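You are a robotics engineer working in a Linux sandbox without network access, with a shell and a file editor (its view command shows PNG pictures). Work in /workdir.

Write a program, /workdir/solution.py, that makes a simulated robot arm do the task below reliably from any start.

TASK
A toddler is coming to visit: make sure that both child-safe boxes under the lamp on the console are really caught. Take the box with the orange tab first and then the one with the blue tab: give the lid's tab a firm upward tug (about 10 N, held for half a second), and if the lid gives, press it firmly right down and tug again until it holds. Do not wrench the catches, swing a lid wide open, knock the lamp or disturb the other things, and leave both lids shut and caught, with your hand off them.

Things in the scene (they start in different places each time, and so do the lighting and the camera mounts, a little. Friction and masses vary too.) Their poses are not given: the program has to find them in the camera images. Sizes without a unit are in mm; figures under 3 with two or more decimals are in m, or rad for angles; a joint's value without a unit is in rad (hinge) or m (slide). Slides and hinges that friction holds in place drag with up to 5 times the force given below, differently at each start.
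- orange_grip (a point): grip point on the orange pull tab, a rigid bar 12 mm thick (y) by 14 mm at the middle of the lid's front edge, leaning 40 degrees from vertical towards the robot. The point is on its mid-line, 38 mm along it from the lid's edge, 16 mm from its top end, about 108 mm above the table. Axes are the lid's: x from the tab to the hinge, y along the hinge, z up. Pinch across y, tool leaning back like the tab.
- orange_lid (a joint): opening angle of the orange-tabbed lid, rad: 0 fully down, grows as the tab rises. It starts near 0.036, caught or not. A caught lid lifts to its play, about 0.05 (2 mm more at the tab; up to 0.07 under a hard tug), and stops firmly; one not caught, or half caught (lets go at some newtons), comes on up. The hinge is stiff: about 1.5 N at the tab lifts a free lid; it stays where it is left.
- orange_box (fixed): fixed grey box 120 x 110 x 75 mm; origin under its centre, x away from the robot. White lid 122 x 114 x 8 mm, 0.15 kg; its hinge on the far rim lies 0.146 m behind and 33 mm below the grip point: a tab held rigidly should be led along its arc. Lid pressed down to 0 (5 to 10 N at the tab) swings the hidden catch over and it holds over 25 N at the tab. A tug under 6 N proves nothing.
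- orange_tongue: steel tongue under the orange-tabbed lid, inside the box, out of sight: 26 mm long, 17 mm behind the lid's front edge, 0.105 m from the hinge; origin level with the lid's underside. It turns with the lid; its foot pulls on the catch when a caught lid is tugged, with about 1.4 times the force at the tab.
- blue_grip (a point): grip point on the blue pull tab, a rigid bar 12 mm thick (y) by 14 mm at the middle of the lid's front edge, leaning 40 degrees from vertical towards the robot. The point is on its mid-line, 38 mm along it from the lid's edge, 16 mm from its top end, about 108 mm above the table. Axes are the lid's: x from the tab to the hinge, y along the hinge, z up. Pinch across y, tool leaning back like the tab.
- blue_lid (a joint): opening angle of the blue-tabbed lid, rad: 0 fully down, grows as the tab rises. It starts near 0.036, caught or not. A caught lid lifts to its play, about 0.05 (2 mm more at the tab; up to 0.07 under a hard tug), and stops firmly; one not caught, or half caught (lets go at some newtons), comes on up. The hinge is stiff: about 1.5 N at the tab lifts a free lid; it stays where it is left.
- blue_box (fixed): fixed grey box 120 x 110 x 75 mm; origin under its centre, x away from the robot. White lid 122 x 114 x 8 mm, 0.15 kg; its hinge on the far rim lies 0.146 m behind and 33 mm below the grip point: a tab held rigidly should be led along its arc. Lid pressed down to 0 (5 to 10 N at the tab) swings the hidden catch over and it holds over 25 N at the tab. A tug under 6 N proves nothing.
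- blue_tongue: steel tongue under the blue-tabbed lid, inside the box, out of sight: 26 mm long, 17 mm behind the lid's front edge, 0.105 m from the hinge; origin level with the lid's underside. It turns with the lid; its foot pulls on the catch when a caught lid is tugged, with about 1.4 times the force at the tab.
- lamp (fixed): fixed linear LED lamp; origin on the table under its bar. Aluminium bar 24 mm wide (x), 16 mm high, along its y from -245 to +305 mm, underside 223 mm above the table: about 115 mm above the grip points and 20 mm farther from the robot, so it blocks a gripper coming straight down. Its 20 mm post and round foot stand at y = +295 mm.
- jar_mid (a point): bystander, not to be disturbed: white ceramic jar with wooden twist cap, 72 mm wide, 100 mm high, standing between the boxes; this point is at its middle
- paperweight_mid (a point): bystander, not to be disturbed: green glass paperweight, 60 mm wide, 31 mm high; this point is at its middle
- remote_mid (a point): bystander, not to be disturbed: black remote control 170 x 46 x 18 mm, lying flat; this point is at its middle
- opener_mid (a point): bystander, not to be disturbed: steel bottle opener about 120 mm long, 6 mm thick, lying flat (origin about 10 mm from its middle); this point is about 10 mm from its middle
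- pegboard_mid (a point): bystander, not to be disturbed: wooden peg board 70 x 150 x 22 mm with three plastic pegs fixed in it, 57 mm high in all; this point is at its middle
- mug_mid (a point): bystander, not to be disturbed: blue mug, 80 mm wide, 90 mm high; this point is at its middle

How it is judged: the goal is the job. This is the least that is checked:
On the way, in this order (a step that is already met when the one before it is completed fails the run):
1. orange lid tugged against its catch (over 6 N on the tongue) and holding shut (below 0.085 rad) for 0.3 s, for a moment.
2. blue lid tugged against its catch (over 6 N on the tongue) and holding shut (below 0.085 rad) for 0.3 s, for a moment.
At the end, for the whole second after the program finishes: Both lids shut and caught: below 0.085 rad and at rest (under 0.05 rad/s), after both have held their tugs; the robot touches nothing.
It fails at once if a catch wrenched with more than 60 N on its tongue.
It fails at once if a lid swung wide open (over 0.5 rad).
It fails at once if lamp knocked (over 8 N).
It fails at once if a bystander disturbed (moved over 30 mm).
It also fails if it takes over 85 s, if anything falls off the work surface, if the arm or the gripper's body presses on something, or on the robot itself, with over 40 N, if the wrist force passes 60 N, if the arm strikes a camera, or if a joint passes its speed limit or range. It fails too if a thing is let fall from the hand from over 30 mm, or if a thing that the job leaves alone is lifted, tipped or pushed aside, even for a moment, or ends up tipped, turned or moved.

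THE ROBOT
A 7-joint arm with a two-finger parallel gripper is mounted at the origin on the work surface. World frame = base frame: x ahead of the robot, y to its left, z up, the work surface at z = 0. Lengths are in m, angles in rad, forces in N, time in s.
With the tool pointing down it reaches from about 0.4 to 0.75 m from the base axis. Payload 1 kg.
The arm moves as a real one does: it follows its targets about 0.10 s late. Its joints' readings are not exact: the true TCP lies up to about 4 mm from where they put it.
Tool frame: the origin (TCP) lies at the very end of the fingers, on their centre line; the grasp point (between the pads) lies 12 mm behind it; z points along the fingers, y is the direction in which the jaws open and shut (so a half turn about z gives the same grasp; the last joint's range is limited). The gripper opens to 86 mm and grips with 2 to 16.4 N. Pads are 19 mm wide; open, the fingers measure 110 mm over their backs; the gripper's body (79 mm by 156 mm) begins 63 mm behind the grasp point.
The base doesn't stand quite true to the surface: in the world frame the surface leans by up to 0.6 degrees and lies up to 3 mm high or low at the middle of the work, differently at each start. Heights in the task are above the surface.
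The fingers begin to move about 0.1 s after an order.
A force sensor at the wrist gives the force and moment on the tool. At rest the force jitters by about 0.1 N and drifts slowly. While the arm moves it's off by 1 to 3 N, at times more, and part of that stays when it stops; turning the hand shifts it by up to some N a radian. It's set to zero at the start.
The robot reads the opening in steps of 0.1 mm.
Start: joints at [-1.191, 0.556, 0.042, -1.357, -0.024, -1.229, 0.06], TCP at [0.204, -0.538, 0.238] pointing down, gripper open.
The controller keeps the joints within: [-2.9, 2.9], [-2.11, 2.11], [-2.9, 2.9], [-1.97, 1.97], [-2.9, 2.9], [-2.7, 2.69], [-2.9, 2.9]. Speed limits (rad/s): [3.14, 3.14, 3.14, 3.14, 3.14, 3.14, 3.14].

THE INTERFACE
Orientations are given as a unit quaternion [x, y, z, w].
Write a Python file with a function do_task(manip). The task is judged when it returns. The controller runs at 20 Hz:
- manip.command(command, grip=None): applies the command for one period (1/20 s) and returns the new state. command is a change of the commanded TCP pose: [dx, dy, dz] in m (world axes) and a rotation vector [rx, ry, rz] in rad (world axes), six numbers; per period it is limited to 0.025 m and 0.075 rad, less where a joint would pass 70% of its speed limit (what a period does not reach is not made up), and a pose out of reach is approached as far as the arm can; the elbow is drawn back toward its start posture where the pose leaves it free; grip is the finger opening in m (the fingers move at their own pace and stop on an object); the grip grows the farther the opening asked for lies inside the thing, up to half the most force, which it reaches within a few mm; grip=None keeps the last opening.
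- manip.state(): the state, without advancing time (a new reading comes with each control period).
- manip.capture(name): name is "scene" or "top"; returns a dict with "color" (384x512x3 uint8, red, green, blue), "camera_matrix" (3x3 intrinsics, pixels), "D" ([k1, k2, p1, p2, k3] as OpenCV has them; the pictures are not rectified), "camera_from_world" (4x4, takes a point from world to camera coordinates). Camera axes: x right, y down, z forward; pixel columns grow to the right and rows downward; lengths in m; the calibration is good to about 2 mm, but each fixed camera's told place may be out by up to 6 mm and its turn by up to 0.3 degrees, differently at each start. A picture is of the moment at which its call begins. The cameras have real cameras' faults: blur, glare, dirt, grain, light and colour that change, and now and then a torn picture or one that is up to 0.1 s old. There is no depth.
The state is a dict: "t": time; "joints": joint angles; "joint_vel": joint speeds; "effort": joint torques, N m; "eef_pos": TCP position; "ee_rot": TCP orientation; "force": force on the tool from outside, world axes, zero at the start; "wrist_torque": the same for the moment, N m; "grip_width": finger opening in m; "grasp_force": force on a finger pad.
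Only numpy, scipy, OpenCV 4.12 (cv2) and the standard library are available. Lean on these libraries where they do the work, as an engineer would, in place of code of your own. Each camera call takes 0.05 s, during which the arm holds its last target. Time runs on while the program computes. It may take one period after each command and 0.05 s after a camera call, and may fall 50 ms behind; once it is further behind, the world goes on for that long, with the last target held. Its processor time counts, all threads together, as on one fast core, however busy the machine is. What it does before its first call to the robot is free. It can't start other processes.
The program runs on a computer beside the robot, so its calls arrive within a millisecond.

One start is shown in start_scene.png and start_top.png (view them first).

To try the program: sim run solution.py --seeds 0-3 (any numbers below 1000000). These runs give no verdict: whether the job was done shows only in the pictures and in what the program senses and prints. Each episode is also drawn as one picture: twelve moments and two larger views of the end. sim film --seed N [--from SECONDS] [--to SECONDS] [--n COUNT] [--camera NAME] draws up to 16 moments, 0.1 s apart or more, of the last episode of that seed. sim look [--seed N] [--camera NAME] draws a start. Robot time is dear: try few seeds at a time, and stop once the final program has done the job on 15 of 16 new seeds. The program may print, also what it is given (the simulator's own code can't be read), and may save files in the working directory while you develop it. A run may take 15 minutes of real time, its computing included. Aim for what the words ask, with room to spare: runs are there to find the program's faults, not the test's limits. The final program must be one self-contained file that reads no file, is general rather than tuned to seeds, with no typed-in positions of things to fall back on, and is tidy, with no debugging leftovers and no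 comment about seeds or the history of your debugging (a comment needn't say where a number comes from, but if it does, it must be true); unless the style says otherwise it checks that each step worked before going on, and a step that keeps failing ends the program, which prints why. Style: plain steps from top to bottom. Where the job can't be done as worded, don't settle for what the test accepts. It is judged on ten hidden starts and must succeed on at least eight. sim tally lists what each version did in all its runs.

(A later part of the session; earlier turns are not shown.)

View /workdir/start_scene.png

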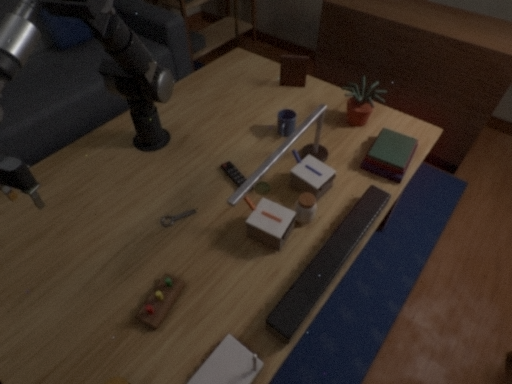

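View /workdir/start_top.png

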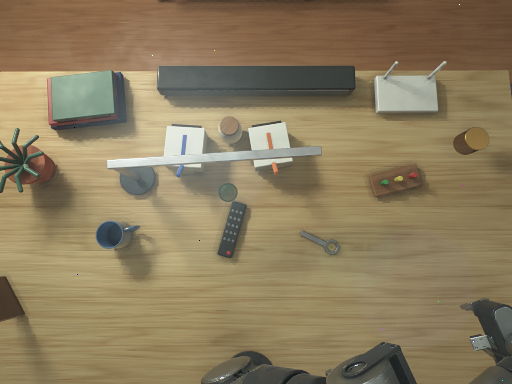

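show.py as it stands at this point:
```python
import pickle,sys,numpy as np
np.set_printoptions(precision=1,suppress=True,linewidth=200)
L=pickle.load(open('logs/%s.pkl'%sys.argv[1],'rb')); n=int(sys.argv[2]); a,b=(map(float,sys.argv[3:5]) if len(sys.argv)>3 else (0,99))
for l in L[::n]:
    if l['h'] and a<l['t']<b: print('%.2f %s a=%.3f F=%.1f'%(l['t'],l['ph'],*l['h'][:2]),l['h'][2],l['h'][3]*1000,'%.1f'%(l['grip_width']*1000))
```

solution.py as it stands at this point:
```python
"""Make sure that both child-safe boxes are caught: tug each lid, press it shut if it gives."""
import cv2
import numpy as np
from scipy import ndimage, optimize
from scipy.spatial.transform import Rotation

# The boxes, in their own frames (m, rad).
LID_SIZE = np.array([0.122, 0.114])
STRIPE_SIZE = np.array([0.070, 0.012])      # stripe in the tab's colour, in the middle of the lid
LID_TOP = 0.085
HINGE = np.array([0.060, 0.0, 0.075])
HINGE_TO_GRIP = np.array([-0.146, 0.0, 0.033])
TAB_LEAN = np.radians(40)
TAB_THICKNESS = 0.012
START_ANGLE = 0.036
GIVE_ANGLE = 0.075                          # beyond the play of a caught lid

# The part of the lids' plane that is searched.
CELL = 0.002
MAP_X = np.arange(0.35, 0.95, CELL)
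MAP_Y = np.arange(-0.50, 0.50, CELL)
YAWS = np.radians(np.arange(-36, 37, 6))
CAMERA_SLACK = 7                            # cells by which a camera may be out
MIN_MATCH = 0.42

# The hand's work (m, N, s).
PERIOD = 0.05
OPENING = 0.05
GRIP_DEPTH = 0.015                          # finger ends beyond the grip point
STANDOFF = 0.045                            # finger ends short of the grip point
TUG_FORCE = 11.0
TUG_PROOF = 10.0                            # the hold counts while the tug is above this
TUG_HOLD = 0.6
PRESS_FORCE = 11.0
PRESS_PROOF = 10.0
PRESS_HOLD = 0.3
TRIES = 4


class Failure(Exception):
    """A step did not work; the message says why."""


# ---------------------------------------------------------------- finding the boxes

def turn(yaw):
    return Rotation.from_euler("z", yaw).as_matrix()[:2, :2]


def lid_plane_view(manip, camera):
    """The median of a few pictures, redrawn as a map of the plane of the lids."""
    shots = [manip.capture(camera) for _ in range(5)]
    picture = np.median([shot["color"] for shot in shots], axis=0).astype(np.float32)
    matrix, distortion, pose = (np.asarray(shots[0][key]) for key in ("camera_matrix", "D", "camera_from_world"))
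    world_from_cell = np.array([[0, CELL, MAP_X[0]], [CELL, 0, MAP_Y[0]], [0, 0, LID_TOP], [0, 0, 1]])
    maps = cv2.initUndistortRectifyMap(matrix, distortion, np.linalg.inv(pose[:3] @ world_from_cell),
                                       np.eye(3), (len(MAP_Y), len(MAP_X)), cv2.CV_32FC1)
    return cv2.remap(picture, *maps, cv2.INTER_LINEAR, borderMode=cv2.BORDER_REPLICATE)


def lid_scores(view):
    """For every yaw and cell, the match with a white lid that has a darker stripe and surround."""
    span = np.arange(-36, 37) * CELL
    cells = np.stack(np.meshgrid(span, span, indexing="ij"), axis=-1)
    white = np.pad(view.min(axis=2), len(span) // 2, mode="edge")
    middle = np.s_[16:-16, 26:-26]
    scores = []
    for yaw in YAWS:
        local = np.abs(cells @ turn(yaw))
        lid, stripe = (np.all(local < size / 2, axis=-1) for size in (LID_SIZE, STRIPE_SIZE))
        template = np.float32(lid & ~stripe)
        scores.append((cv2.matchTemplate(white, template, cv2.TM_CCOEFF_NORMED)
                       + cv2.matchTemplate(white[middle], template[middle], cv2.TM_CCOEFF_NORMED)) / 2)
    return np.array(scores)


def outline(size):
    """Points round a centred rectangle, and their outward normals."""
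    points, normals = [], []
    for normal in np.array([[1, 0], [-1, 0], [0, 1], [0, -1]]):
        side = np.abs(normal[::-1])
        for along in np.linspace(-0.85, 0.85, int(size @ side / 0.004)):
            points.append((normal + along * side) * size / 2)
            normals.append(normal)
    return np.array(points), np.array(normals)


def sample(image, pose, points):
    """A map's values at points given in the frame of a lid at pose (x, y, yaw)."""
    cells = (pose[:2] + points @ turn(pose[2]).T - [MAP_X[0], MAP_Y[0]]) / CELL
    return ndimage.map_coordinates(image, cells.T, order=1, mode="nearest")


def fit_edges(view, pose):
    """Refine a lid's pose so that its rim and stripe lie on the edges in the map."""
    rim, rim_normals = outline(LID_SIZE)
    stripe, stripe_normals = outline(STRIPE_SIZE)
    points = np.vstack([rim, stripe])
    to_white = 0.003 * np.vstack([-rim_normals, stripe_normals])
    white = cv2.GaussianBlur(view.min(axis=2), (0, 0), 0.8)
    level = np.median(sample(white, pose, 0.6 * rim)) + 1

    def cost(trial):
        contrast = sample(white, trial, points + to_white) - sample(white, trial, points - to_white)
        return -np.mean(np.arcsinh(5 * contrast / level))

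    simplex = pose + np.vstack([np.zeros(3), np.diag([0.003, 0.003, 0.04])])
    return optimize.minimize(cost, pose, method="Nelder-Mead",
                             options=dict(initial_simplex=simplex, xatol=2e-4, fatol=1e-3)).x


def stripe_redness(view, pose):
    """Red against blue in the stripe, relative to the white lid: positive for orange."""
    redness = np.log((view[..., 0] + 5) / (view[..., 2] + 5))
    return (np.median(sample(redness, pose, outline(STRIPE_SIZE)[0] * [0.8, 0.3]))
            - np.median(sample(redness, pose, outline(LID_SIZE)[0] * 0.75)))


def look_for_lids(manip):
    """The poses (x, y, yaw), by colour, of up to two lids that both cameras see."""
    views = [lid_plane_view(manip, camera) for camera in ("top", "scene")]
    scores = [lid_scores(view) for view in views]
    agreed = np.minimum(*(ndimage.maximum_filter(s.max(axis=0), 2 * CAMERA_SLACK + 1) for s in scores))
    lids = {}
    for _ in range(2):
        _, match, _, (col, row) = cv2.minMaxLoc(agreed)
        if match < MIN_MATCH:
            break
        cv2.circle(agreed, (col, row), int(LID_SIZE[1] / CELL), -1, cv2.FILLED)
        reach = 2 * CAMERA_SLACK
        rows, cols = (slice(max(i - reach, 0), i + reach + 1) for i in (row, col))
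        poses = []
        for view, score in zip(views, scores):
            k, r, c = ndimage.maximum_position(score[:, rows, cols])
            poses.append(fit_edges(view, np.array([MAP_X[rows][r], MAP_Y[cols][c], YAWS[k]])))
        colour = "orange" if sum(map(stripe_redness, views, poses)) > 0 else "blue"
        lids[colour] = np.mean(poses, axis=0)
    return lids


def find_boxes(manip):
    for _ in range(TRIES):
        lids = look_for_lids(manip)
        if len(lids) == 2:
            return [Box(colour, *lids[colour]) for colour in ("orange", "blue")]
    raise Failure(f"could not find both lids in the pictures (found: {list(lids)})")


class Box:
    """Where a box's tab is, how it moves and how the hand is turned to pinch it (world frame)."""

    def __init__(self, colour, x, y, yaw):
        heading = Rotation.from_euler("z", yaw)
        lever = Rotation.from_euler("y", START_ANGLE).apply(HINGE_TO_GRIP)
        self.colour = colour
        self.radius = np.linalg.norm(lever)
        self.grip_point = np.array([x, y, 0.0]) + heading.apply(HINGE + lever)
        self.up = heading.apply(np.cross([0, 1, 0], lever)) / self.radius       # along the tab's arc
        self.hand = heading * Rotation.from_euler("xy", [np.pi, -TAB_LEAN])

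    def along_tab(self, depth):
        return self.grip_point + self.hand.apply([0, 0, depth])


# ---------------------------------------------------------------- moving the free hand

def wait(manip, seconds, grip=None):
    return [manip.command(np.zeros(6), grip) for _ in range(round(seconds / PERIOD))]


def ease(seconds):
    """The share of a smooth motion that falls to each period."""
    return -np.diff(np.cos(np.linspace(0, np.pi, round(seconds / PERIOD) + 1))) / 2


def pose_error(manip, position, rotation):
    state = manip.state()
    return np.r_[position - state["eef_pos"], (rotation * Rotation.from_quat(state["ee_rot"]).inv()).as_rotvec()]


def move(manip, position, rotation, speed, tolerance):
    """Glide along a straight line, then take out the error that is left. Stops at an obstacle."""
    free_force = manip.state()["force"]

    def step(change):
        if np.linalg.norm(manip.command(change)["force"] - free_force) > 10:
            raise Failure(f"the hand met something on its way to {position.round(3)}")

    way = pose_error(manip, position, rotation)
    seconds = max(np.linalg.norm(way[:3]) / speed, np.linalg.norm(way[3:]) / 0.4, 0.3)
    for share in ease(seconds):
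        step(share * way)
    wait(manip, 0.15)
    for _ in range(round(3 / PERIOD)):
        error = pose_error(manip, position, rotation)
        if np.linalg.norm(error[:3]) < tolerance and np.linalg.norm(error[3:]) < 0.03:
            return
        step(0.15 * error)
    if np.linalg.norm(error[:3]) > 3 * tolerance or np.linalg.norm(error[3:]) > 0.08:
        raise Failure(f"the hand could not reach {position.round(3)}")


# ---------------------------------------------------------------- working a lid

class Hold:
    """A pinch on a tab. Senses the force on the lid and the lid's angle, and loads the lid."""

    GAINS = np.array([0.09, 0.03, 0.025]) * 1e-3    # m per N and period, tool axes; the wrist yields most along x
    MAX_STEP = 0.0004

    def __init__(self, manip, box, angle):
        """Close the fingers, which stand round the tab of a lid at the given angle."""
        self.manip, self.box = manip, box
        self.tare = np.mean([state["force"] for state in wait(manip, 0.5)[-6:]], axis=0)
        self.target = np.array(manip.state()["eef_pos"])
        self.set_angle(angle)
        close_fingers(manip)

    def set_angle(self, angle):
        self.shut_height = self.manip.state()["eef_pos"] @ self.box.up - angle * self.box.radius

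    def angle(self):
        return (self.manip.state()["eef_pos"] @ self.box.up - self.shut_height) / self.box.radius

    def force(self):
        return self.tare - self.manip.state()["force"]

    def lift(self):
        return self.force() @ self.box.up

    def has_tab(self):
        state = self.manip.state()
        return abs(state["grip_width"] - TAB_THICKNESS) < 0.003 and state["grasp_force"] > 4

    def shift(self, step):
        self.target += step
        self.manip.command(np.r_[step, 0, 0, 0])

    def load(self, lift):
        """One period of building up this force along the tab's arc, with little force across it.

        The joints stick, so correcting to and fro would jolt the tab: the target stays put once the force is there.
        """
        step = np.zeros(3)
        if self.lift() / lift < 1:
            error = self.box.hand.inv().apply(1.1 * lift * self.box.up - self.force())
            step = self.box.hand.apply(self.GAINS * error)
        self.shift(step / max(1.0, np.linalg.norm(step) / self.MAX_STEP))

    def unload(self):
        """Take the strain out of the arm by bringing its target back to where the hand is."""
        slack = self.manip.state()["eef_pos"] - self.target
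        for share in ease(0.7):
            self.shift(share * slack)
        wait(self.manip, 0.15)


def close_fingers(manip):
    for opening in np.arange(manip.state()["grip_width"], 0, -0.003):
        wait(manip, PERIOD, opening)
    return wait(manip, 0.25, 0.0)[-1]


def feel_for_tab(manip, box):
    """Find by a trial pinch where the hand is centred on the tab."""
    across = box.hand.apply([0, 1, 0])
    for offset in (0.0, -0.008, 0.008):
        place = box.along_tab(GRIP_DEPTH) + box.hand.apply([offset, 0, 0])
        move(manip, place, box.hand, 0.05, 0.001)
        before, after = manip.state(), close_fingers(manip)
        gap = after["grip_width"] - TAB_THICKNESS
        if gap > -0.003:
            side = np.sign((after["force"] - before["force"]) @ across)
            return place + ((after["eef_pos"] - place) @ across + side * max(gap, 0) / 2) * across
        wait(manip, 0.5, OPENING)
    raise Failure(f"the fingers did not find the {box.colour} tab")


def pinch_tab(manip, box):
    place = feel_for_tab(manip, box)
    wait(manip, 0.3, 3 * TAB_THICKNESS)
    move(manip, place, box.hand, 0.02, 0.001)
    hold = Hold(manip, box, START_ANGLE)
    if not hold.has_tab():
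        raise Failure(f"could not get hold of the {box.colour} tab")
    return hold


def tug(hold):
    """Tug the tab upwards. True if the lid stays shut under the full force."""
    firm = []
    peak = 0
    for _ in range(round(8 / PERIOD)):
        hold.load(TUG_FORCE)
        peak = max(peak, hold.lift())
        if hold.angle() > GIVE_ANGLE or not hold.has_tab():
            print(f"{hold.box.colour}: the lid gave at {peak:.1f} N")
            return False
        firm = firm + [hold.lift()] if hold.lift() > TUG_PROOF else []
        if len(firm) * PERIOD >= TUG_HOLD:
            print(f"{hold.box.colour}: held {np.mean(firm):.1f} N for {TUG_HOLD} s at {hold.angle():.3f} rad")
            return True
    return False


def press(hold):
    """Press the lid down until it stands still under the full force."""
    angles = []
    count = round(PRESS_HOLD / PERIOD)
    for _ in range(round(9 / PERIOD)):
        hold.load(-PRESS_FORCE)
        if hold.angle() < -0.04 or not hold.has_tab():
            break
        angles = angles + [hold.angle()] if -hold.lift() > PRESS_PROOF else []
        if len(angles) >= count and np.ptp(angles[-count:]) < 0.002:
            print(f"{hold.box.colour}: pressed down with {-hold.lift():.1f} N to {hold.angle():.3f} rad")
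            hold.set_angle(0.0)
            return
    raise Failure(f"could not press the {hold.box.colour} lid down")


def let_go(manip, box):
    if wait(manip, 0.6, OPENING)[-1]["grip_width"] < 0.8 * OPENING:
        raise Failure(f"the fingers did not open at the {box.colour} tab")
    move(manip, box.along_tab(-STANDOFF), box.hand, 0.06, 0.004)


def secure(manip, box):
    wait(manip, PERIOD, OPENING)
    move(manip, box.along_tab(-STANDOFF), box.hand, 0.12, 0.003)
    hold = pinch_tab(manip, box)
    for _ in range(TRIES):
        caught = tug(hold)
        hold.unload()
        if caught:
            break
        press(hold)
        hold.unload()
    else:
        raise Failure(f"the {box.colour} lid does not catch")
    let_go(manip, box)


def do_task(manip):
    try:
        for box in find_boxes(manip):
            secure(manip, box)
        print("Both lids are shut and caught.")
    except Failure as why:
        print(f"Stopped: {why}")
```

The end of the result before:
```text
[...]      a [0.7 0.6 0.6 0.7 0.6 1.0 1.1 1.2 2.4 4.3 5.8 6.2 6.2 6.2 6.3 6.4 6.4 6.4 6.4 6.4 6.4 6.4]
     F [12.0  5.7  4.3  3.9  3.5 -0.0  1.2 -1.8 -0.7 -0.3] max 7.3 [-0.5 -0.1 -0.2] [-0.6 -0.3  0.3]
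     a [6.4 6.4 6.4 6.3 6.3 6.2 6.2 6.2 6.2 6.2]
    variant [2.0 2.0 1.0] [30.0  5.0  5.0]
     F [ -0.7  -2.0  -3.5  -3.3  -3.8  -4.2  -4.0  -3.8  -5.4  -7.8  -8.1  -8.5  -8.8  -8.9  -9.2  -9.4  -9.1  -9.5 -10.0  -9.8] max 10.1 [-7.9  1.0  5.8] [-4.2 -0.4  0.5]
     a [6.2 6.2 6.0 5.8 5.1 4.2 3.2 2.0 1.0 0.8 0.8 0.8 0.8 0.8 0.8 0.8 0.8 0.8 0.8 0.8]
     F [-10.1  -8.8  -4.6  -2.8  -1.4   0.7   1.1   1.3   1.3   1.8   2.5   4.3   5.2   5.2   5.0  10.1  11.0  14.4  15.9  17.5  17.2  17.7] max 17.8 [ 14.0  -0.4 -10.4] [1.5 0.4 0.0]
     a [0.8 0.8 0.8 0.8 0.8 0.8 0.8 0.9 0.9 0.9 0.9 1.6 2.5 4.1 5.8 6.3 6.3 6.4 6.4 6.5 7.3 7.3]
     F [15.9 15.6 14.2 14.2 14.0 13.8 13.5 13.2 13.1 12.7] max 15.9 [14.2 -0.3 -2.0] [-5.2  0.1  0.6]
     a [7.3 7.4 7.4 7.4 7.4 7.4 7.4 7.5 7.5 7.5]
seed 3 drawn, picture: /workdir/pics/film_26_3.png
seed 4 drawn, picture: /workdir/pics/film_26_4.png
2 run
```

```bash
cd /workdir; cat > ident.py <<'E'
import pickle,sys,numpy as np,cv2
from scipy.spatial.transform import Rotation as R
sg=(1,1,1,-1,1,-1,1)
off=np.array([[0,0,.141],[0,.047,.141],[0,.047,.227],[0,-.036,.227],[0,-.036,.176],[0,-.023,.176],[0,-.023,.155],[0,0,.155]])
def jac(q):
    r=R.identity();p=off[0].copy();A=[];P=[]
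    for i,a in enumerate('zyzyzyz'):
        A.append(r.apply([0,a=='y',a=='z'])*sg[i]);P.append(p.copy()); r=r*R.from_euler(a,q[i]*sg[i]); p=p+r.apply(off[i+1])
    A=np.array(A); return np.vstack([np.cross(A,p-np.array(P)).T,A.T])
L=pickle.load(open('logs/%s.pkl'%sys.argv[1],'rb')); a,b=map(float,sys.argv[2:4])
c=np.array([0.204,-0.538,0.238]); 
L=[l for l in L if a<l['t']<b]
c=L[0]['eef_pos'].copy(); rc=R.from_quat(L[0]['ee_rot']); E=[];X=[]
for l in L:
    c=c+l['cmd'][:3]; rc=R.from_rotvec(l['cmd'][3:])*rc; X.append((c,rc))
T=[]
for i,l in enumerate(L):
    c,rc=X[max(i-2,0)]; J=jac(l['joints'])
    E.append(np.linalg.pinv(J)@np.r_[c-l['eef_pos'],(rc*R.from_quat(l['ee_rot']).inv()).as_rotvec()])
    T.append(-J[:3].T@(l['force']-L[0]['force']))
E=np.array(E);T=np.array(T);U=np.array([l['effort']-L[0]['effort'] for l in L]);Q=np.array([l['joints']-L[0]['joints'] for l in L]);t=np.array([l['t'] for l in L])
F=np.array([l['force'] for l in L])
im=np.full((1600,1700,3),255,np.uint8)
def pl(k,y,s,col,tx,o):
    cv2.polylines(im,[np.int32(np.c_[(t-a)/(b-a)*1700,k*200+100-y/s*95])],False,col,1,cv2.LINE_AA); cv2.putText(im,'%s %.3g'%(tx,s),(5+o*170,k*200+15),0,.5,col)
for s in range(int(a)+1,int(b)+1): x=int((s-a)/(b-a)*1700); cv2.line(im,(x,0),(x,1600),(225,)*3); cv2.putText(im,str(s),(x,1595),0,.5,0)
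for k in range(8): cv2.line(im,(0,k*200+100),(1700,k*200+100),(200,)*3); cv2.line(im,(0,k*200),(1700,k*200),0)
for k in range(7):
    s=max(abs(U[:,k]).max(),abs(T[:,k]).max())
    pl(k,E[:,k],abs(E[:,k]).max(),(255,0,0),'err',0);pl(k,U[:,k],s,(0,0,255),'effort',1);pl(k,T[:,k],s,(0,150,0),'ext',2);pl(k,Q[:,k],abs(Q[:,k]).max(),(150,150,150),'q',3)
pl(7,np.linalg.norm(F,axis=1),16,(0,0,0),'|F|',0);pl(7,-F[:,2],16,(0,0,255),'Fz',1)
cv2.imwrite(sys.argv[4],im)
E
python3 ident.py 1799188171176014056 10 24 r.png; python3 ident.py 1799188076530256960 27 41 r2.png
```

View /workdir/r.png

View /workdir/r2.png

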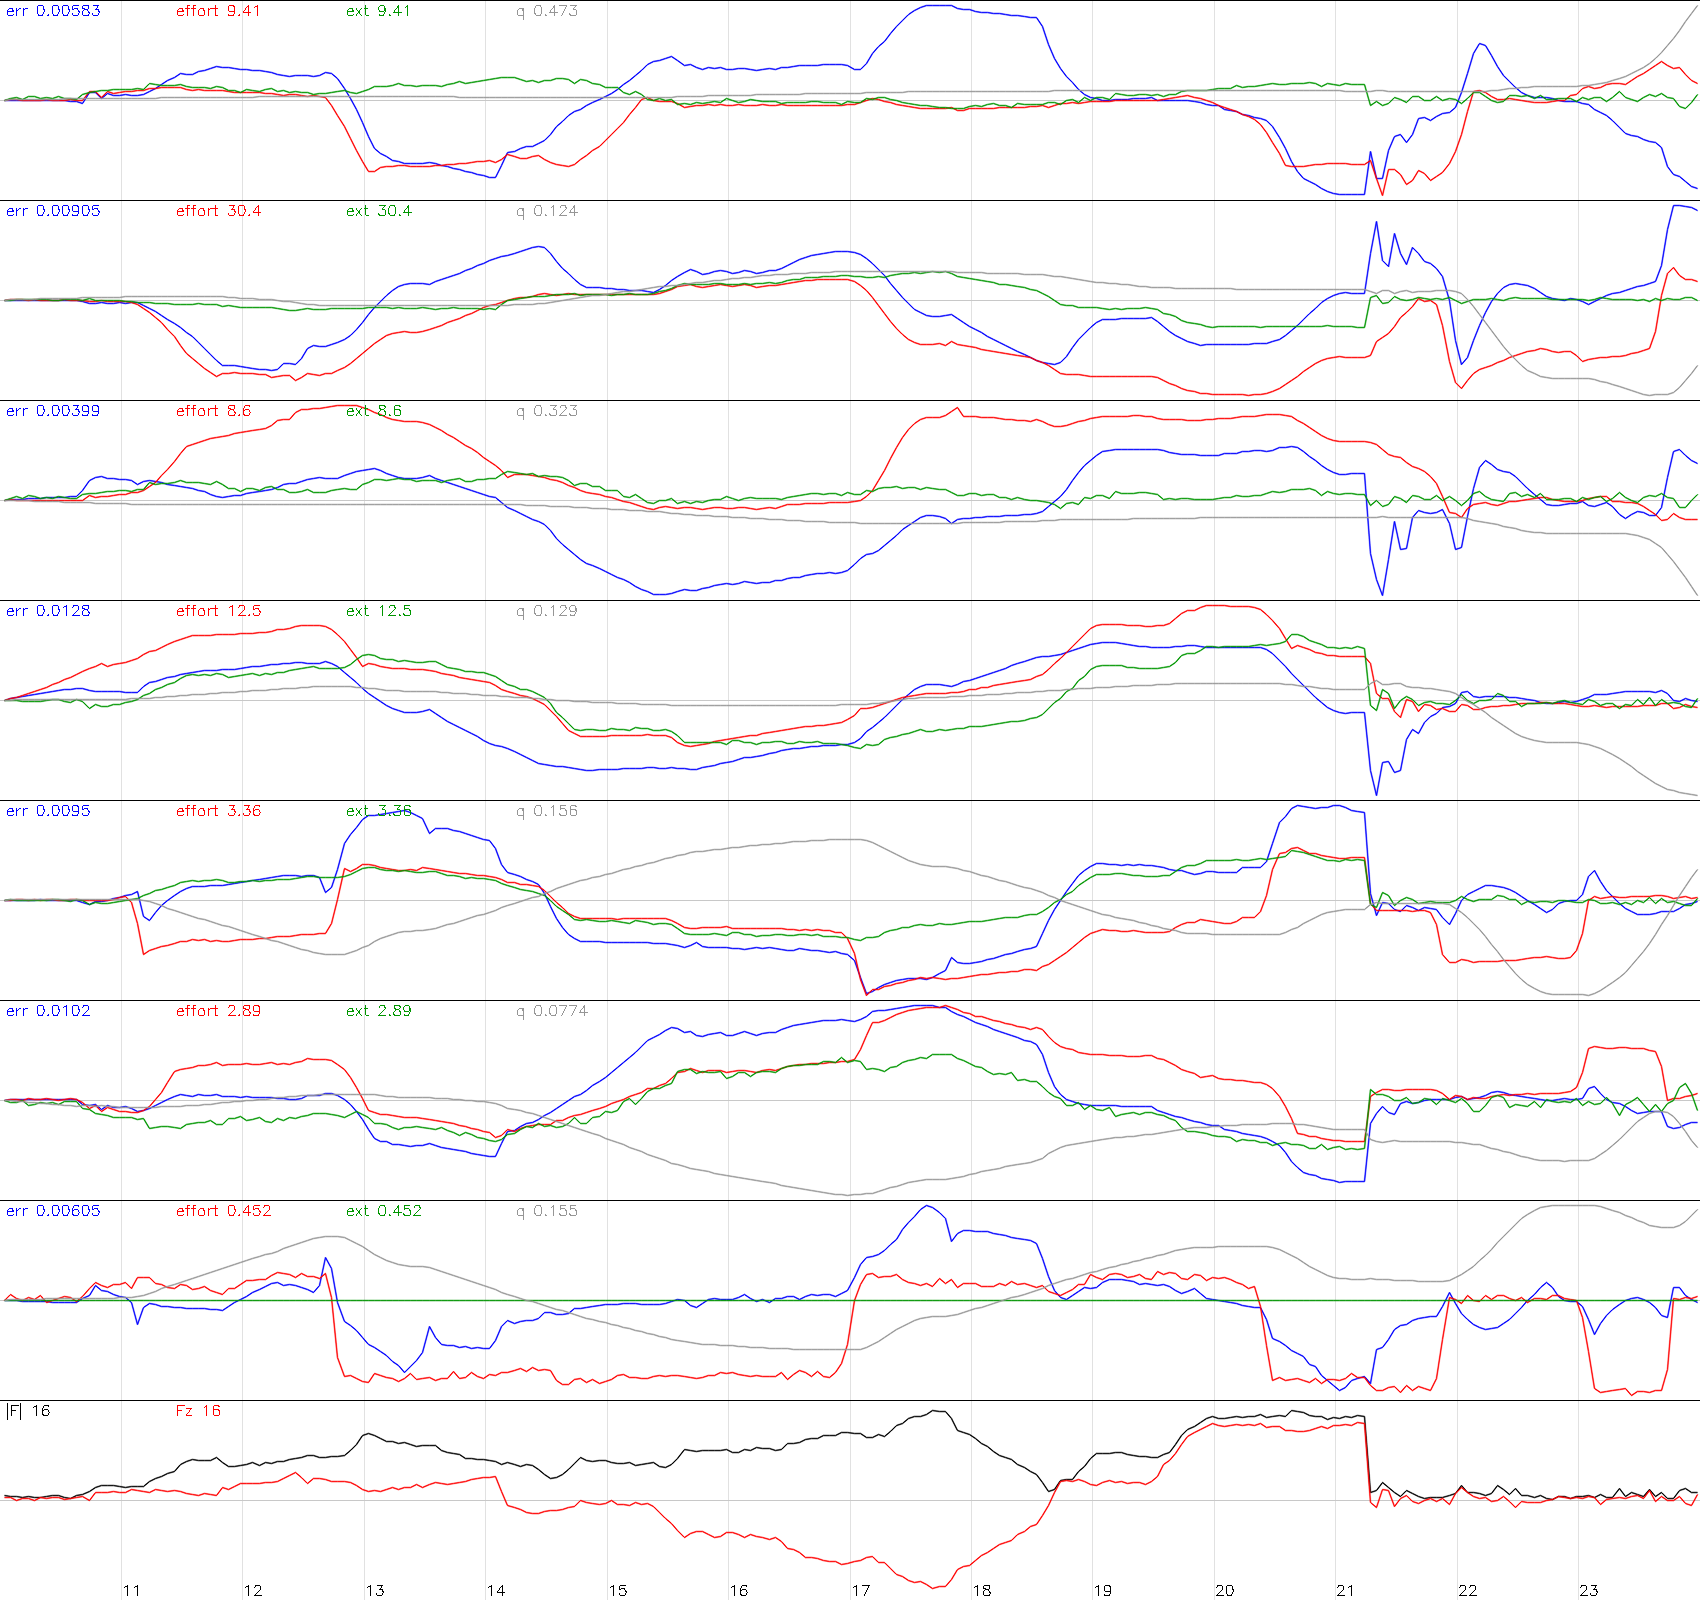

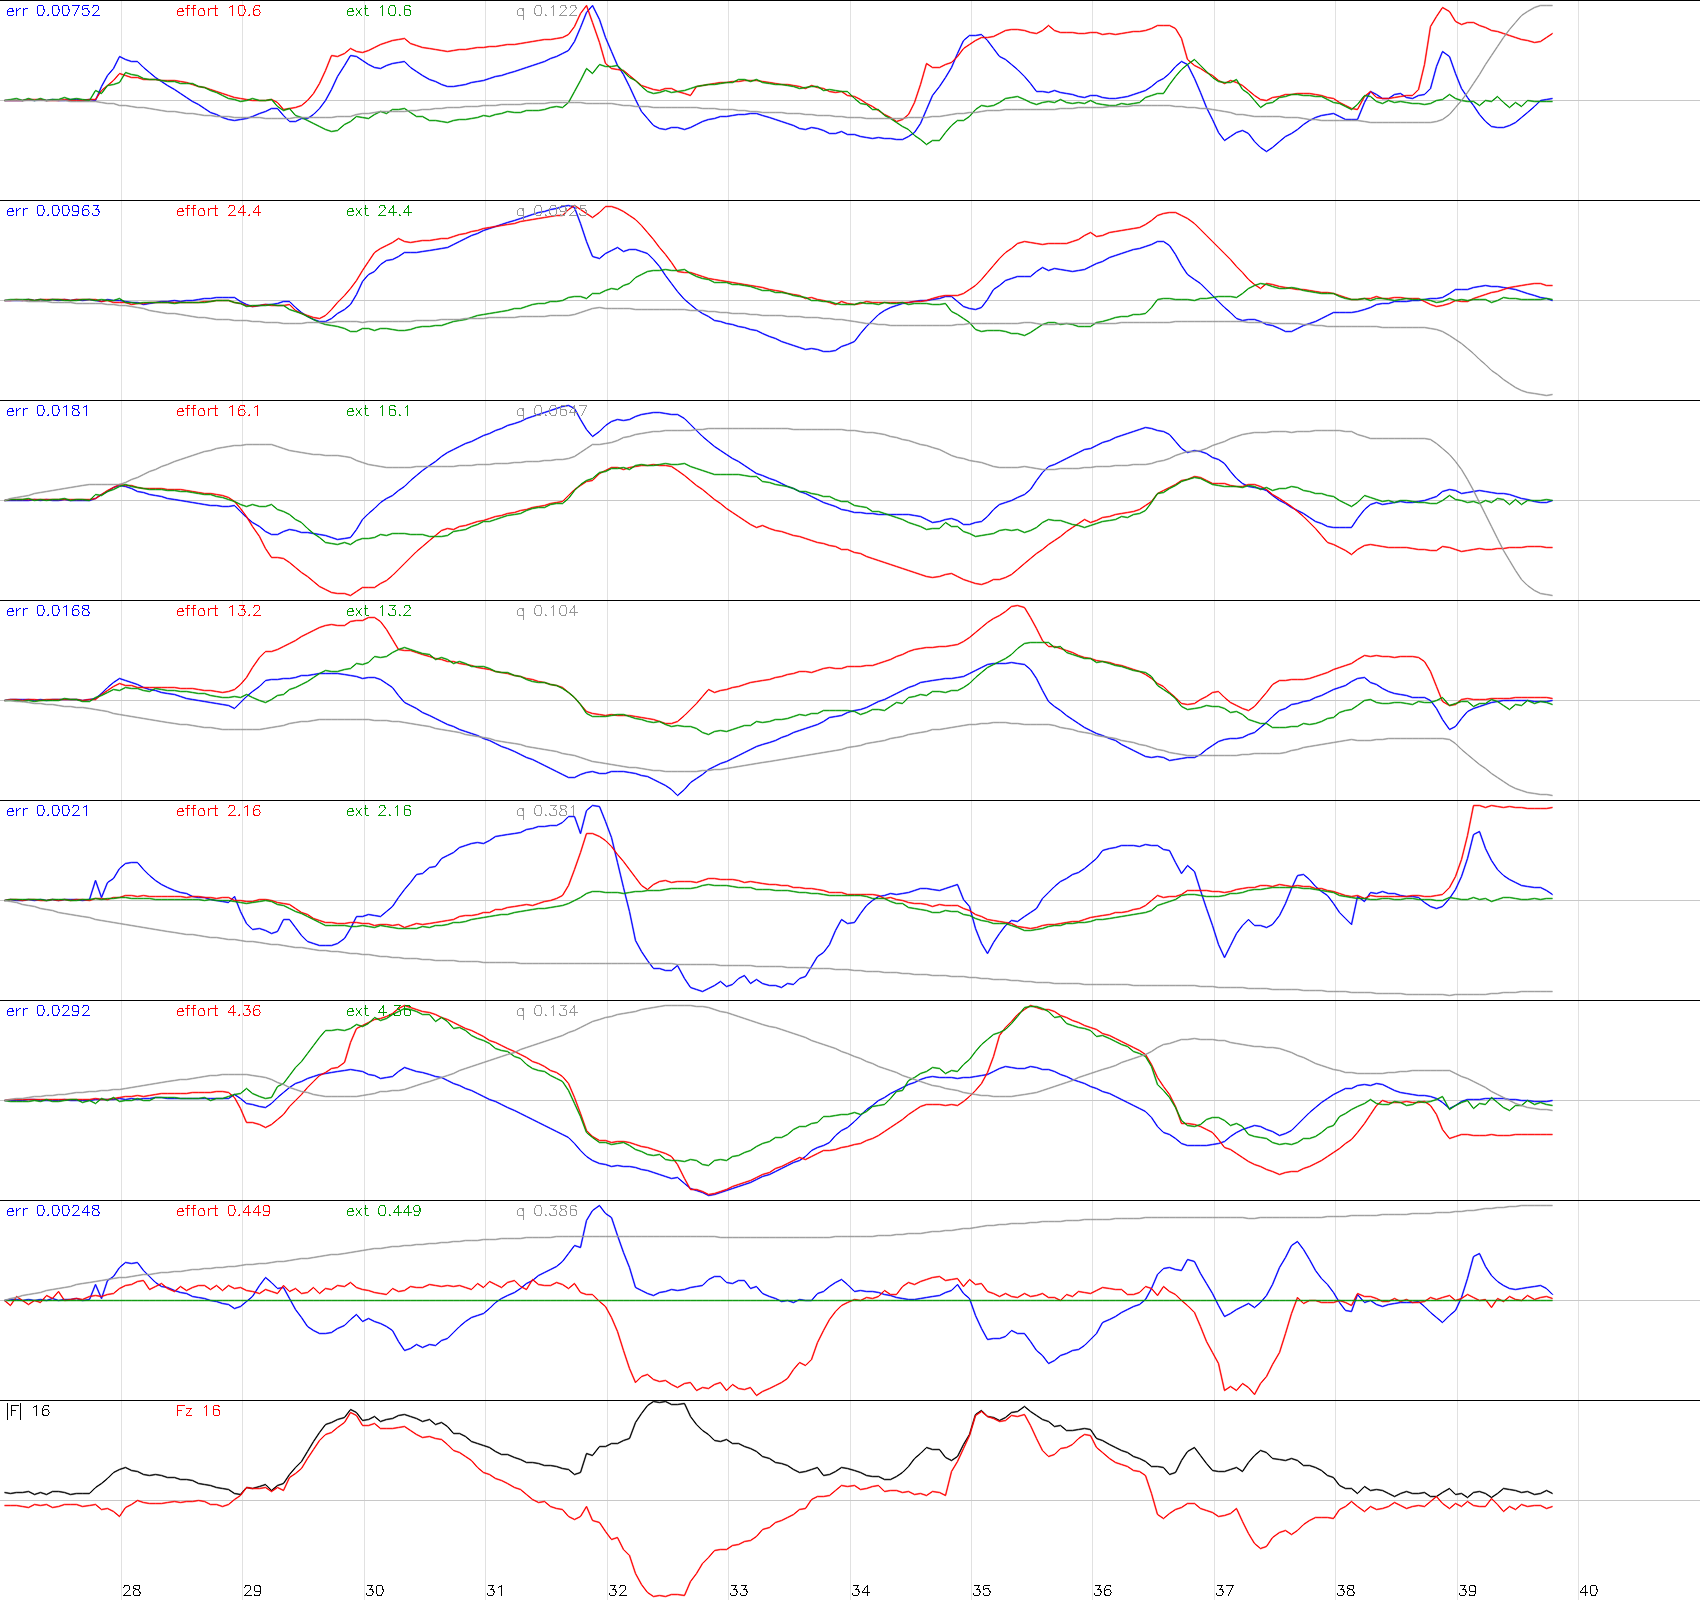

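```bash
cd /workdir; cat solution.py > e2.py; cat >> e2.py <<'E'

def do_task(manip):
    np.set_printoptions(precision=1,suppress=True,linewidth=250,floatmode='fixed')
    for box in find_boxes(manip):
      wait(manip, PERIOD, OPENING)
      move(manip, box.along_tab(-STANDOFF), box.hand, 0.12, 0.003)
      h=pinch_tab(manip,box); H=box.hand; u=box.up
      def step(v):
          a=h.force()-h.lift()*u; n=np.linalg.norm(a)
          h.shift(v*PERIOD*u-.04e-3*a*max(0,n-1.5)/n); o.append((h.lift(),np.linalg.norm(h.force()),h.angle()*100))
      def rep(t):
          O=np.array(o); print(t,O[3::4,0],'max',O[:,1].max().round(1),H.inv().apply(h.force()),H.inv().apply(h.target-manip.state()['eef_pos'])*1e3,'a',O[[0,-1],2]); o.clear()
      o=[]
      for v in (.005,.0035):
        for Ft in (-10.5,10.5):
            sg=np.sign(Ft); hist=[sg*h.lift()]*4; n=0
            for i in range(160):
                f=hist[-1]; pred=f+max(0,f-hist[-4])*2
                if pred<abs(Ft): step(sg*(v if f<7 else .003))
                else: h.shift(np.zeros(3)); o.append((h.lift(),np.linalg.norm(h.force()),h.angle()*100))
                hist.append(sg*h.lift()); n=n+1 if hist[-1]>9.7 else 0
                if n>(14 if sg>0 else 6): break
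            rep('load')
            for i in range(80):
                if sg*h.lift()<4.5: break
                step(-sg*.012)
            sl=manip.state()['eef_pos']-h.target
            for i in range(10): h.shift(sl/4*(i<4)); o.append((h.lift(),np.linalg.norm(h.force()),h.angle()*100))
            rep('   unl')
      let_go(manip,box)
E
sim run e2.py --seeds 3,4
```

```text
seed 3: ran (63.98 s, 0.18 s of it while the program computed)
  peaks (forces smoothed over 0.04 s; joint_speed as a share of its limit): {'wrist_N': 17.55, 'joint_speed': 0.29}
  printed:
    load [ -0.8  -1.9  -2.2  -1.9  -1.8  -2.7  -4.4  -6.8  -6.6  -7.3  -6.5  -7.4  -6.8  -8.9  -8.6  -9.7 -10.4] max 11.1 [-6.5 -1.0  8.4] [-7.9  0.0  0.6] a [ 3.2 -0.6]
       unl [ -9.5 -10.4  -5.7  -3.4  -6.4] max 11.0 [-5.0 -0.3  4.6] [-0.0 -0.1 -0.1] a [-0.6 -0.6]
    load [-7.0 -8.0 -6.2 -1.7  1.5  1.9  2.4  4.7  4.3  3.7  6.2  9.1 11.6 12.9 12.8] max 13.1 [11.2  0.1 -6.6] [ 2.9 -0.1 -0.4] a [-0.6  4.9]
       unl [12.6 13.3 13.1  8.0  4.9  3.4 10.5] max 15.7 [10.0  0.7 -3.8] [ 0.1 -0.0  0.1] a [4.9 4.9]
    load [  9.9  10.1  10.2  10.5  10.2  10.0  10.5  10.6  10.7  11.1  11.4   1.9  -2.0  -3.3  -2.8  -2.3  -4.4  -7.3  -7.0  -9.4  -9.8 -10.9] max 12.6 [-8.0  0.5  7.7] [-5.0  1.5  1.0] a [ 4.9 -0.5]
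       unl [-10.6 -12.1  -6.5  -3.5  -4.3  -3.7] max 12.9 [-5.2  2.5 -0.3] [-0.1 -0.0 -0.0] a [-0.5 -0.6]
    load [-5.3 -7.3 -8.1 -8.9 -7.4 -6.6 -5.5 -4.8 -1.3  1.0  3.6  4.2  5.0  4.7  4.3  7.1  9.5 10.0 11.8 14.2] max 14.7 [12.2 -2.0 -7.5] [ 3.7 -1.7 -0.4] a [-0.6  5.0]
       unl [14.7 15.3 14.3  8.6  6.3  3.8  9.3 10.7] max 17.0 [ 9.9 -1.4 -4.7] [ 0.1 -0.0  0.1] a [5.0 5.2]
    load [-1.3 -1.6 -1.5 -2.1 -2.0 -3.3 -6.3 -6.8 -8.6 -8.9 -9.8 -9.9] max 10.8 [-6.8  2.8  7.9] [-3.8 -1.1  1.5] a [3.7 0.1]
       unl [-9.6 -8.5 -2.0 -1.2 -1.3] max 11.5 [-7.1  3.3 -7.8] [-0.1  0.0  0.1] a [0.1 0.2]
    load [-1.2 -4.7 -6.2 -3.0  1.1  2.4  3.4  3.4  2.6  5.5  8.4 10.0 12.2 13.7 15.0] max 17.0 [ 11.4  -4.4 -11.9] [ 1.9 -2.0 -0.1] a [0.2 5.8]
       unl [15.9 13.0  8.9  5.6  4.4 15.1 12.0] max 17.6 [ 9.1 -4.9 -7.8] [-1.3 -0.0  1.0] a [5.8 8.0]
    load [ 11.6  11.4  11.7  11.8  12.2  11.1   9.9   9.3   8.3   7.5   6.4   5.6   4.9   3.8   2.7  -1.2  -1.2  -2.7  -7.5  -8.6 -10.3 -11.2] max 14.1 [-8.5  4.0  7.8] [-8.2  6.4  0.7] a [8.0 2.4]
       unl [-11.5  -8.8  -3.8  -8.3  -9.0] max 13.1 [-5.3  5.3  8.0] [ 0.1 -0.1 -0.2] a [2.4 2.3]
    load [-6.5 -4.3 -3.0 -2.2 -0.8  1.6  1.7  2.7  2.5  2.6  2.5  2.5  5.4  8.2  9.9 10.8 10.3 10.5] max 12.2 [ 7.2 -5.1 -7.9] [ 2.0 -1.5 -0.3] a [2.3 7.8]
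       unl [11.1  9.4  3.1  6.9  8.4] max 14.0 [ 5.0 -5.9 -7.8] [ 0.1 -0.1  0.1] a [7.8 7.8]
seed 4: ran (69.83 s, 0.17 s of it while the program computed)
  peaks (forces smoothed over 0.04 s; joint_speed as a share of its limit): {'wrist_N': 17.54, 'joint_speed': 0.23}
  printed:
    load [ -0.6  -2.6  -2.8  -2.8  -3.6  -6.7  -7.4  -7.7  -8.2  -8.4  -7.8  -7.5  -7.8  -7.6  -8.3  -7.8  -8.0  -8.1  -8.6  -8.5  -9.3  -9.1 -10.6] max 11.7 [-6.3  0.7  9.3] [-9.8 -0.8  1.7] a [ 3.6 -0.2]
       unl [-10.3  -9.9  -6.7  -2.7  -2.3  -1.9] max 11.7 [-3.1  0.5 -1.1] [ 0.1 -0.0  0.1] a [-0.2 -0.2]
    load [-0.1  1.4  2.6  3.2  3.4  3.9  4.1  5.4  5.5  7.7 10.1 12.2 14.1 15.6] max 17.3 [  8.7  -1.0 -14.9] [ 1.4  0.4 -0.3] a [-0.2  5.6]
       unl [16.3 12.1  6.7  2.6  8.9 12.2] max 17.6 [10.3 -0.3 -7.2] [0.1 0.0 0.2] a [5.7 5.7]
    load [12.9 12.9 13.3 12.0 10.1  8.5  6.6  5.1  3.6  2.6  3.5  2.9  0.6 -0.1 -0.8 -1.7 -2.8 -3.3 -3.7 -5.6 -8.9 -8.7 -9.9 -9.7] max 13.4 [-6.9  0.8  7.7] [-7.2 -1.3  2.1] a [5.7 0.1]
       unl [-10.2  -9.3  -5.5  -3.9  -3.8] max 10.9 [-5.6 -0.6 -1.5] [0.0 0.0 0.0] a [0.1 0.1]
    load [-4.1 -3.0 -0.2 -0.5  1.2  2.4  3.7  3.7  3.9  4.8  4.8  5.0  7.2  9.4 10.5 12.4 13.7] max 16.6 [  7.2  -0.8 -14.9] [ 0.5  0.3 -0.4] a [0.1 5.7]
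       unl [14.8 11.2  5.3  2.7 10.5 13.0] max 17.2 [ 8.9  0.1 -9.9] [0.1 0.0 0.2] a [5.7 5.7]
    load [  0.0   0.0  -1.0  -1.9  -2.4  -5.8  -6.4  -6.5  -6.8  -7.0  -7.6  -6.8  -8.4  -8.3  -9.7  -9.5 -10.3 -10.7  -9.7 -11.0 -11.4] max 12.4 [-6.2  0.8 10.2] [-9.7 -1.7  0.5] a [ 3.5 -0.1]
       unl [-11.7 -10.5  -8.8  -4.7  -4.9  -9.0] max 12.5 [-2.9  3.5 10.7] [ 0.1 -0.1 -0.2] a [-0.1 -0.2]
    load [-8.6 -8.9 -5.7 -3.3 -0.8 -1.3 -1.3  1.1  1.4  1.9  3.7  4.1  4.6  9.4 11.0 10.8 11.0] max 12.4 [10.0 -2.7 -4.9] [ 5.9 -1.6 -0.9] a [-0.2  5.4]
       unl [10.8 11.2 11.2 11.7  8.5  5.8  3.6  6.6  8.1] max 13.2 [ 8.3 -1.2 -2.5] [ 0.1 -0.0  0.1] a [5.4 5.6]
    load [  8.3   8.3   8.5   8.6   8.7   8.3   8.5   8.7   8.6   4.9  -1.4  -3.3  -2.9  -2.6  -2.7  -4.5  -7.1  -7.4  -9.3  -9.4  -9.3 -10.6 -10.4] max 12.8 [-6.5 -0.2 11.0] [-5.4  0.2  2.0] a [ 5.6 -0.0]
       unl [-11.6 -11.4 -10.8  -5.1  -4.1  -3.2  -3.2] max 12.7 [-7.0 -0.8 -4.5] [-0.0  0.0  0.0] a [-0.0  0.0]
    load [-3.7 -4.2 -6.2 -6.9 -6.9 -7.1 -7.3 -7.2 -7.2 -6.9 -2.7  1.6  1.4  2.8  3.9  3.9  3.9  4.2  8.0 10.1 13.5 16.0 16.8] max 17.3 [ 13.6   3.4 -10.2] [ 4.2 -0.1 -0.9] a [0.0 5.8]
       unl [17.0 14.4 15.4 12.4  9.4  8.1  6.0  4.3 14.1 13.9] max 17.4 [11.0  2.3 -8.3] [-0.3 -0.1  0.4] a [5.8 7.3]
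seed 3 drawn, picture: /workdir/pics/film_28_3.png
seed 4 drawn, picture: /workdir/pics/film_28_4.png
2 run
```

```bash
cd /workdir; python3 - <<'E'
s=open('solution.py').read()
a=s.index('def move('); b=s.index('# ---------------------------------------------------------------- working')
s=s[:a]+'''def move(manip, position, rotation, speed, tolerance):
    """Glide along a straight line and settle; glide again if the hand is not there. Stops at an obstacle."""
    free_force = manip.state()["force"]
    for _ in range(TRIES):
        way = pose_error(manip, position, rotation)
        for share in ease(max(np.linalg.norm(way[:3]) / speed, np.linalg.norm(way[3:]) / 0.4, 0.25)):
            if np.linalg.norm(manip.command(share * way)["force"] - free_force) > 10:
                raise Failure(f"the hand met something on its way to {position.round(3)}")
        for _ in range(6):
            wait(manip, 0.2)
            error = pose_error(manip, position, rotation)
            if np.linalg.norm(error[:3]) < tolerance and np.linalg.norm(error[3:]) < 0.03:
                return
    raise Failure(f"the hand could not reach {position.round(3)}")


'''+s[b:]
s=s.replace("0.05, 0.001)","0.05, 0.002)").replace("0.02, 0.001)","0.02, 0.002)").replace("0.12, 0.003)","0.12, 0.005)").replace("0.06, 0.004)","0.06, 0.006)")
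s=s.replace("wait(manip, 0.5)[-6:]","wait(manip, 0.8)[-6:]")
open('solution.py','w').write(s)
E
cat solution.py > e2.py; cat >> e2.py <<'E'

def do_task(manip):
    np.set_printoptions(precision=1,suppress=True,linewidth=250,floatmode='fixed')
    for box in find_boxes(manip):
      wait(manip, PERIOD, OPENING)
      move(manip, box.along_tab(-STANDOFF), box.hand, 0.12, 0.005)
      h=pinch_tab(manip,box); H=box.hand; u=box.up
      def step(ref):
          e=H.inv().apply(ref*u-h.force())
          st=.5*(manip.state()['eef_pos']+H.apply(al*e)-h.target)
          h.shift(st/max(1,np.linalg.norm(st)/.001)); o.append((h.lift(),np.linalg.norm(h.force()),h.angle()*100))
      def rep(t):
          O=np.array(o); print(t,O[3::4,0],'max',O[:,1].max().round(1),H.inv().apply(h.force()),H.inv().apply(h.target-manip.state()['eef_pos'])*1e3,'a',O[[0,-1],2]); o.clear()
      o=[]
      for al in np.array([[.9,.5,.3],[1.4,.7,.4]])*1e-3:
        for Ft in (-10.5,10.5):
            sg=np.sign(Ft); ref=6.5; n=0
            for i in range(120):
                step(sg*ref); f=sg*h.lift()
                if i>4 and abs(o[-1][2]-o[-4][2])<.25:
                    ref+=np.clip(2.5*(abs(Ft)-f-2*sg*(o[-1][0]-o[-4][0])),-5,5)*PERIOD
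                n=n+1 if f>9.7 else 0
                if n>(16 if sg>0 else 6): break
            rep('load %.1f'%ref)
            ref=0
            for i in range(40):
                step(ref)
            rep('   unl')
      let_go(manip,box)
E
sim run e2.py --seeds 3,4
```

```text
seed 3: ran (69.53 s, 0.18 s of it while the program computed)
  peaks (forces smoothed over 0.04 s; joint_speed as a share of its limit): {'wrist_N': 15.74, 'joint_speed': 0.29}
  printed:
    load 14.6 [ -1.9  -1.8  -4.9  -6.1  -7.1  -7.5  -6.4  -6.4  -6.6  -7.2  -8.0  -8.0  -7.4  -7.2 -10.5  -8.7 -10.4  -9.5 -10.0 -10.4] max 11.0 [-8.3 -0.9  5.7] [-3.2  0.4  0.7] a [ 3.6 -0.1]
       unl [-10.0  -9.1  -6.4  -6.7  -7.1  -6.9  -6.7  -6.4  -6.5  -6.7] max 12.2 [-5.0  0.8  4.5] [ 4.5 -0.4 -1.3] a [-0.1 -0.3]
    load 7.9 [-5.2  0.9  2.3  3.9  4.3  4.1  4.2  7.2  6.8  8.1  9.3  9.2  9.3  9.9  9.9 10.1  9.7  9.7 11.6 11.7 12.4 12.5] max 13.4 [10.7 -1.8 -7.8] [-3.6  0.8  0.7] a [-0.3  5.4]
       unl [ 7.8  3.8  1.4 -1.8 -2.3 -1.1 -0.3 -0.7 -0.3  0.2] max 13.9 [ 1.2 -0.4  1.3] [-0.6  0.1 -0.3] a [5.5 4.9]
    load 11.3 [  2.2  -1.1  -3.0  -3.0  -5.8  -7.5  -7.8  -8.4  -8.3  -8.1  -9.5 -10.0 -10.1] max 10.5 [-9.1 -0.8  4.4] [-1.1  0.4  0.4] a [ 4.9 -0.1]
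       unl [-11.1  -7.2  -4.0  -1.4   0.1   1.7   2.6  -0.7  -0.2  -0.6] max 11.6 [-0.0 -1.0  1.0] [-0.1  0.8 -0.3] a [-0.1  0.2]
    load 7.9 [-2.3  2.7  3.7  4.4  3.7  6.0  6.8  7.6  8.0  7.9 10.2 11.2 11.7 12.2  8.1  6.9  5.0 10.5 10.0 10.3 12.0 11.9] max 12.4 [ 8.3 -1.0 -8.9] [-3.2  0.6  1.3] a [0.2 5.5]
       unl [ 2.6  3.2 -0.9 -2.6 -2.9 -0.0  0.9  1.8  2.3  2.4] max 10.5 [ 1.1 -0.8 -2.7] [-0.9  1.1  1.4] a [5.5 4.8]
    load 12.8 [ -1.3  -1.6  -3.1  -5.1  -5.2  -6.8  -5.5  -7.5  -7.7  -8.6  -8.5  -9.0  -8.4  -9.7  -8.6 -10.9 -10.6] max 11.5 [-8.2  2.6  6.8] [-2.1 -1.2  0.1] a [ 3.7 -0.1]
       unl [-11.2  -4.7  -2.7  -2.2  -1.6   1.7   2.7   1.9   2.1   1.5] max 11.9 [ 0.5  2.4 -1.9] [-0.6 -1.1  0.5] a [-0.1  0.8]
    load 7.9 [-0.4  1.6  2.9  3.0  3.2  7.0  7.2  7.7  7.5 10.1 11.9 14.9 13.3 12.3] max 15.9 [ 8.7  2.2 -8.9] [-2.3 -1.1  1.4] a [0.8 5.6]
       unl [ 4.5  5.4  5.1 -1.6 -1.6 -0.5  0.3  0.2  0.4  1.6] max 10.3 [ 1.2  1.3 -1.1] [-1.5 -1.2 -0.1] a [5.6 4.5]
    load 11.9 [ -0.1  -2.0  -1.7  -2.7  -6.7  -7.6  -7.8  -7.5  -6.1  -9.1  -9.1  -9.7  -9.8  -9.6  -9.6  -8.6  -9.6 -10.3] max 11.2 [-8.7  2.3  6.2] [-2.4 -1.5  0.2] a [4.5 0.0]
       unl [-7.7 -3.5 -0.8  0.3  2.4  0.3  2.0  0.1  0.2 -0.4] max 11.4 [-1.5  3.1 -1.5] [ 1.1 -1.8  0.4] a [0.0 0.6]
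    load 8.4 [ 1.6  2.7  2.5  6.9  6.7  7.4  7.4  8.8 10.9 14.6 12.3 11.3] max 15.6 [  5.9   2.9 -10.7] [-0.6 -1.8  2.1] a [0.6 5.7]
       unl [ 1.4  5.1  1.8 -1.4  1.1  1.7  1.7  1.0  0.6  0.5] max 12.1 [ 0.4  3.3 -0.2] [ 0.0 -2.1  0.2] a [5.7 4.5]
seed 4: ran (74.33 s, 0.17 s of it while the program computed)
  peaks (forces smoothed over 0.04 s; joint_speed as a share of its limit): {'wrist_N': 13.88, 'joint_speed': 0.23}
  printed:
    load 17.4 [ -2.0  -1.6  -3.1  -5.8  -6.0  -5.8  -6.2  -6.4  -7.3  -7.6  -8.2  -8.2  -8.7  -8.6  -8.5  -8.2  -8.0 -10.2 -10.2] max 10.8 [-7.5  2.4  7.0] [-6.1 -1.3  0.9] a [ 3.6 -0.2]
       unl [-10.0  -4.4  -4.2  -3.2  -3.0  -2.7  -1.8  -2.0  -0.9   0.5] max 10.6 [-0.3  0.4 -1.4] [ 0.7 -0.2  0.0] a [-0.2 -0.2]
    load 9.3 [ 0.5  3.7  3.4  4.5  5.1  5.0  4.8  5.3  8.8  8.6  8.6  8.7  8.6  9.0 11.4 12.0 11.1 12.0] max 12.2 [ 9.0  0.8 -7.8] [-1.0 -0.4  0.7] a [-0.2  5.3]
       unl [5.5 5.1 4.6 6.4 2.5 1.6 1.1 0.0 0.1 0.4] max 11.3 [-0.4  1.0 -1.2] [ 0.2 -0.6  0.3] a [5.3 5.2]
    load 10.0 [  0.3  -3.2  -3.7  -3.5  -3.7  -7.9  -8.8  -8.1  -8.3  -8.4  -9.0  -9.2  -9.0 -10.4 -10.5] max 11.3 [-6.4  1.3  9.2] [-2.9 -1.0 -1.3] a [ 5.2 -0.2]
       unl [-9.6 -3.9 -0.6 -0.5 -3.6 -1.8 -1.0 -0.2  1.3  1.0] max 11.2 [-0.3  0.3 -2.1] [ 0.5 -0.5  0.9] a [-0.2 -0.1]
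    load 9.5 [ 0.0  3.6  4.4  5.2  5.3  5.1  7.8  9.7  7.2  9.4  9.0  8.4 10.3 11.7  9.6  7.9 12.2 11.0  7.3  7.7 12.9 11.0  8.8 10.3 11.1 11.1  9.5  9.0 11.6 13.6] max 14.4 [  9.6   0.9 -10.0] [-0.2 -0.6  1.9] a [-0.1  5.4]
       unl [ 7.4  1.3  3.8  2.8  2.9  0.8  1.3  2.7 -1.6  0.5] max 13.7 [-0.5  0.4 -1.6] [ 0.4 -0.6  0.5] a [5.4 5.2]
    load 18.7 [  1.8  -1.7  -2.2  -2.7  -2.4  -4.7  -4.7  -7.0  -6.8  -7.0  -6.7  -7.0  -7.7  -7.2  -7.9  -7.9  -9.2  -8.1  -8.7  -8.1 -11.0  -9.6 -10.9  -9.8 -10.3  -9.5 -10.0  -9.5 -10.0  -9.6] max 11.3 [-7.8  1.4  5.5] [-6.3 -0.7  1.6] a [3.8 0.1]
       unl [-10.0 -10.7  -9.8  -7.6  -7.9  -7.8  -8.2  -7.9  -8.1  -7.6] max 12.1 [-5.4  0.7  5.6] [ 4.7 -0.4 -1.9] a [ 0.1 -0.0]
    load 7.2 [-7.0 -2.1  0.9  2.7  3.4  4.0  3.7  4.1  7.3  7.4  7.4  9.7 10.2 11.1 11.6 11.8 12.1] max 12.5 [ 8.2 -0.3 -9.4] [-2.0  0.1  1.2] a [-0.0  5.8]
       unl [ 7.2  4.8  4.9  2.4  1.8  0.7  0.1 -0.9 -1.8 -1.8] max 12.9 [-0.8  0.5  2.0] [ 0.4 -0.2 -0.6] a [5.8 5.5]
    load 13.9 [-1.6 -0.9 -2.2 -2.8 -3.0 -6.9 -6.7 -6.8 -6.5 -8.3 -8.7 -8.7 -8.3 -8.4 -9.9 -9.8] max 10.8 [-7.3 -1.4  6.6] [-5.2  0.9  0.5] a [5.5 0.2]
       unl [-10.1 -11.0  -8.0  -6.8  -6.6  -6.7  -6.7  -6.5  -6.8  -6.6] max 12.5 [-3.8 -1.4  6.1] [ 5.6  0.9 -2.4] a [0.2 0.0]
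    load 9.8 [-4.2  1.0  2.4  3.8  4.0  4.1  7.0  7.0  7.1  8.5  9.2 11.1 11.8 11.8 12.0  8.7  8.4  6.7  6.9 10.3  9.7  9.6 10.2 10.7 10.8 10.9] max 12.5 [ 8.3 -0.3 -7.2] [-0.5  0.2  0.5] a [0.0 5.9]
       unl [11.8  5.9  3.1  1.3 -2.2 -1.0 -1.1 -0.1  0.2  0.5] max 13.8 [ 0.1 -0.9 -0.8] [0.1 0.4 0.3] a [5.9 5.6]
seed 3 drawn, picture: /workdir/pics/film_30_3.png
seed 4 drawn, picture: /workdir/pics/film_30_4.png
2 run
```

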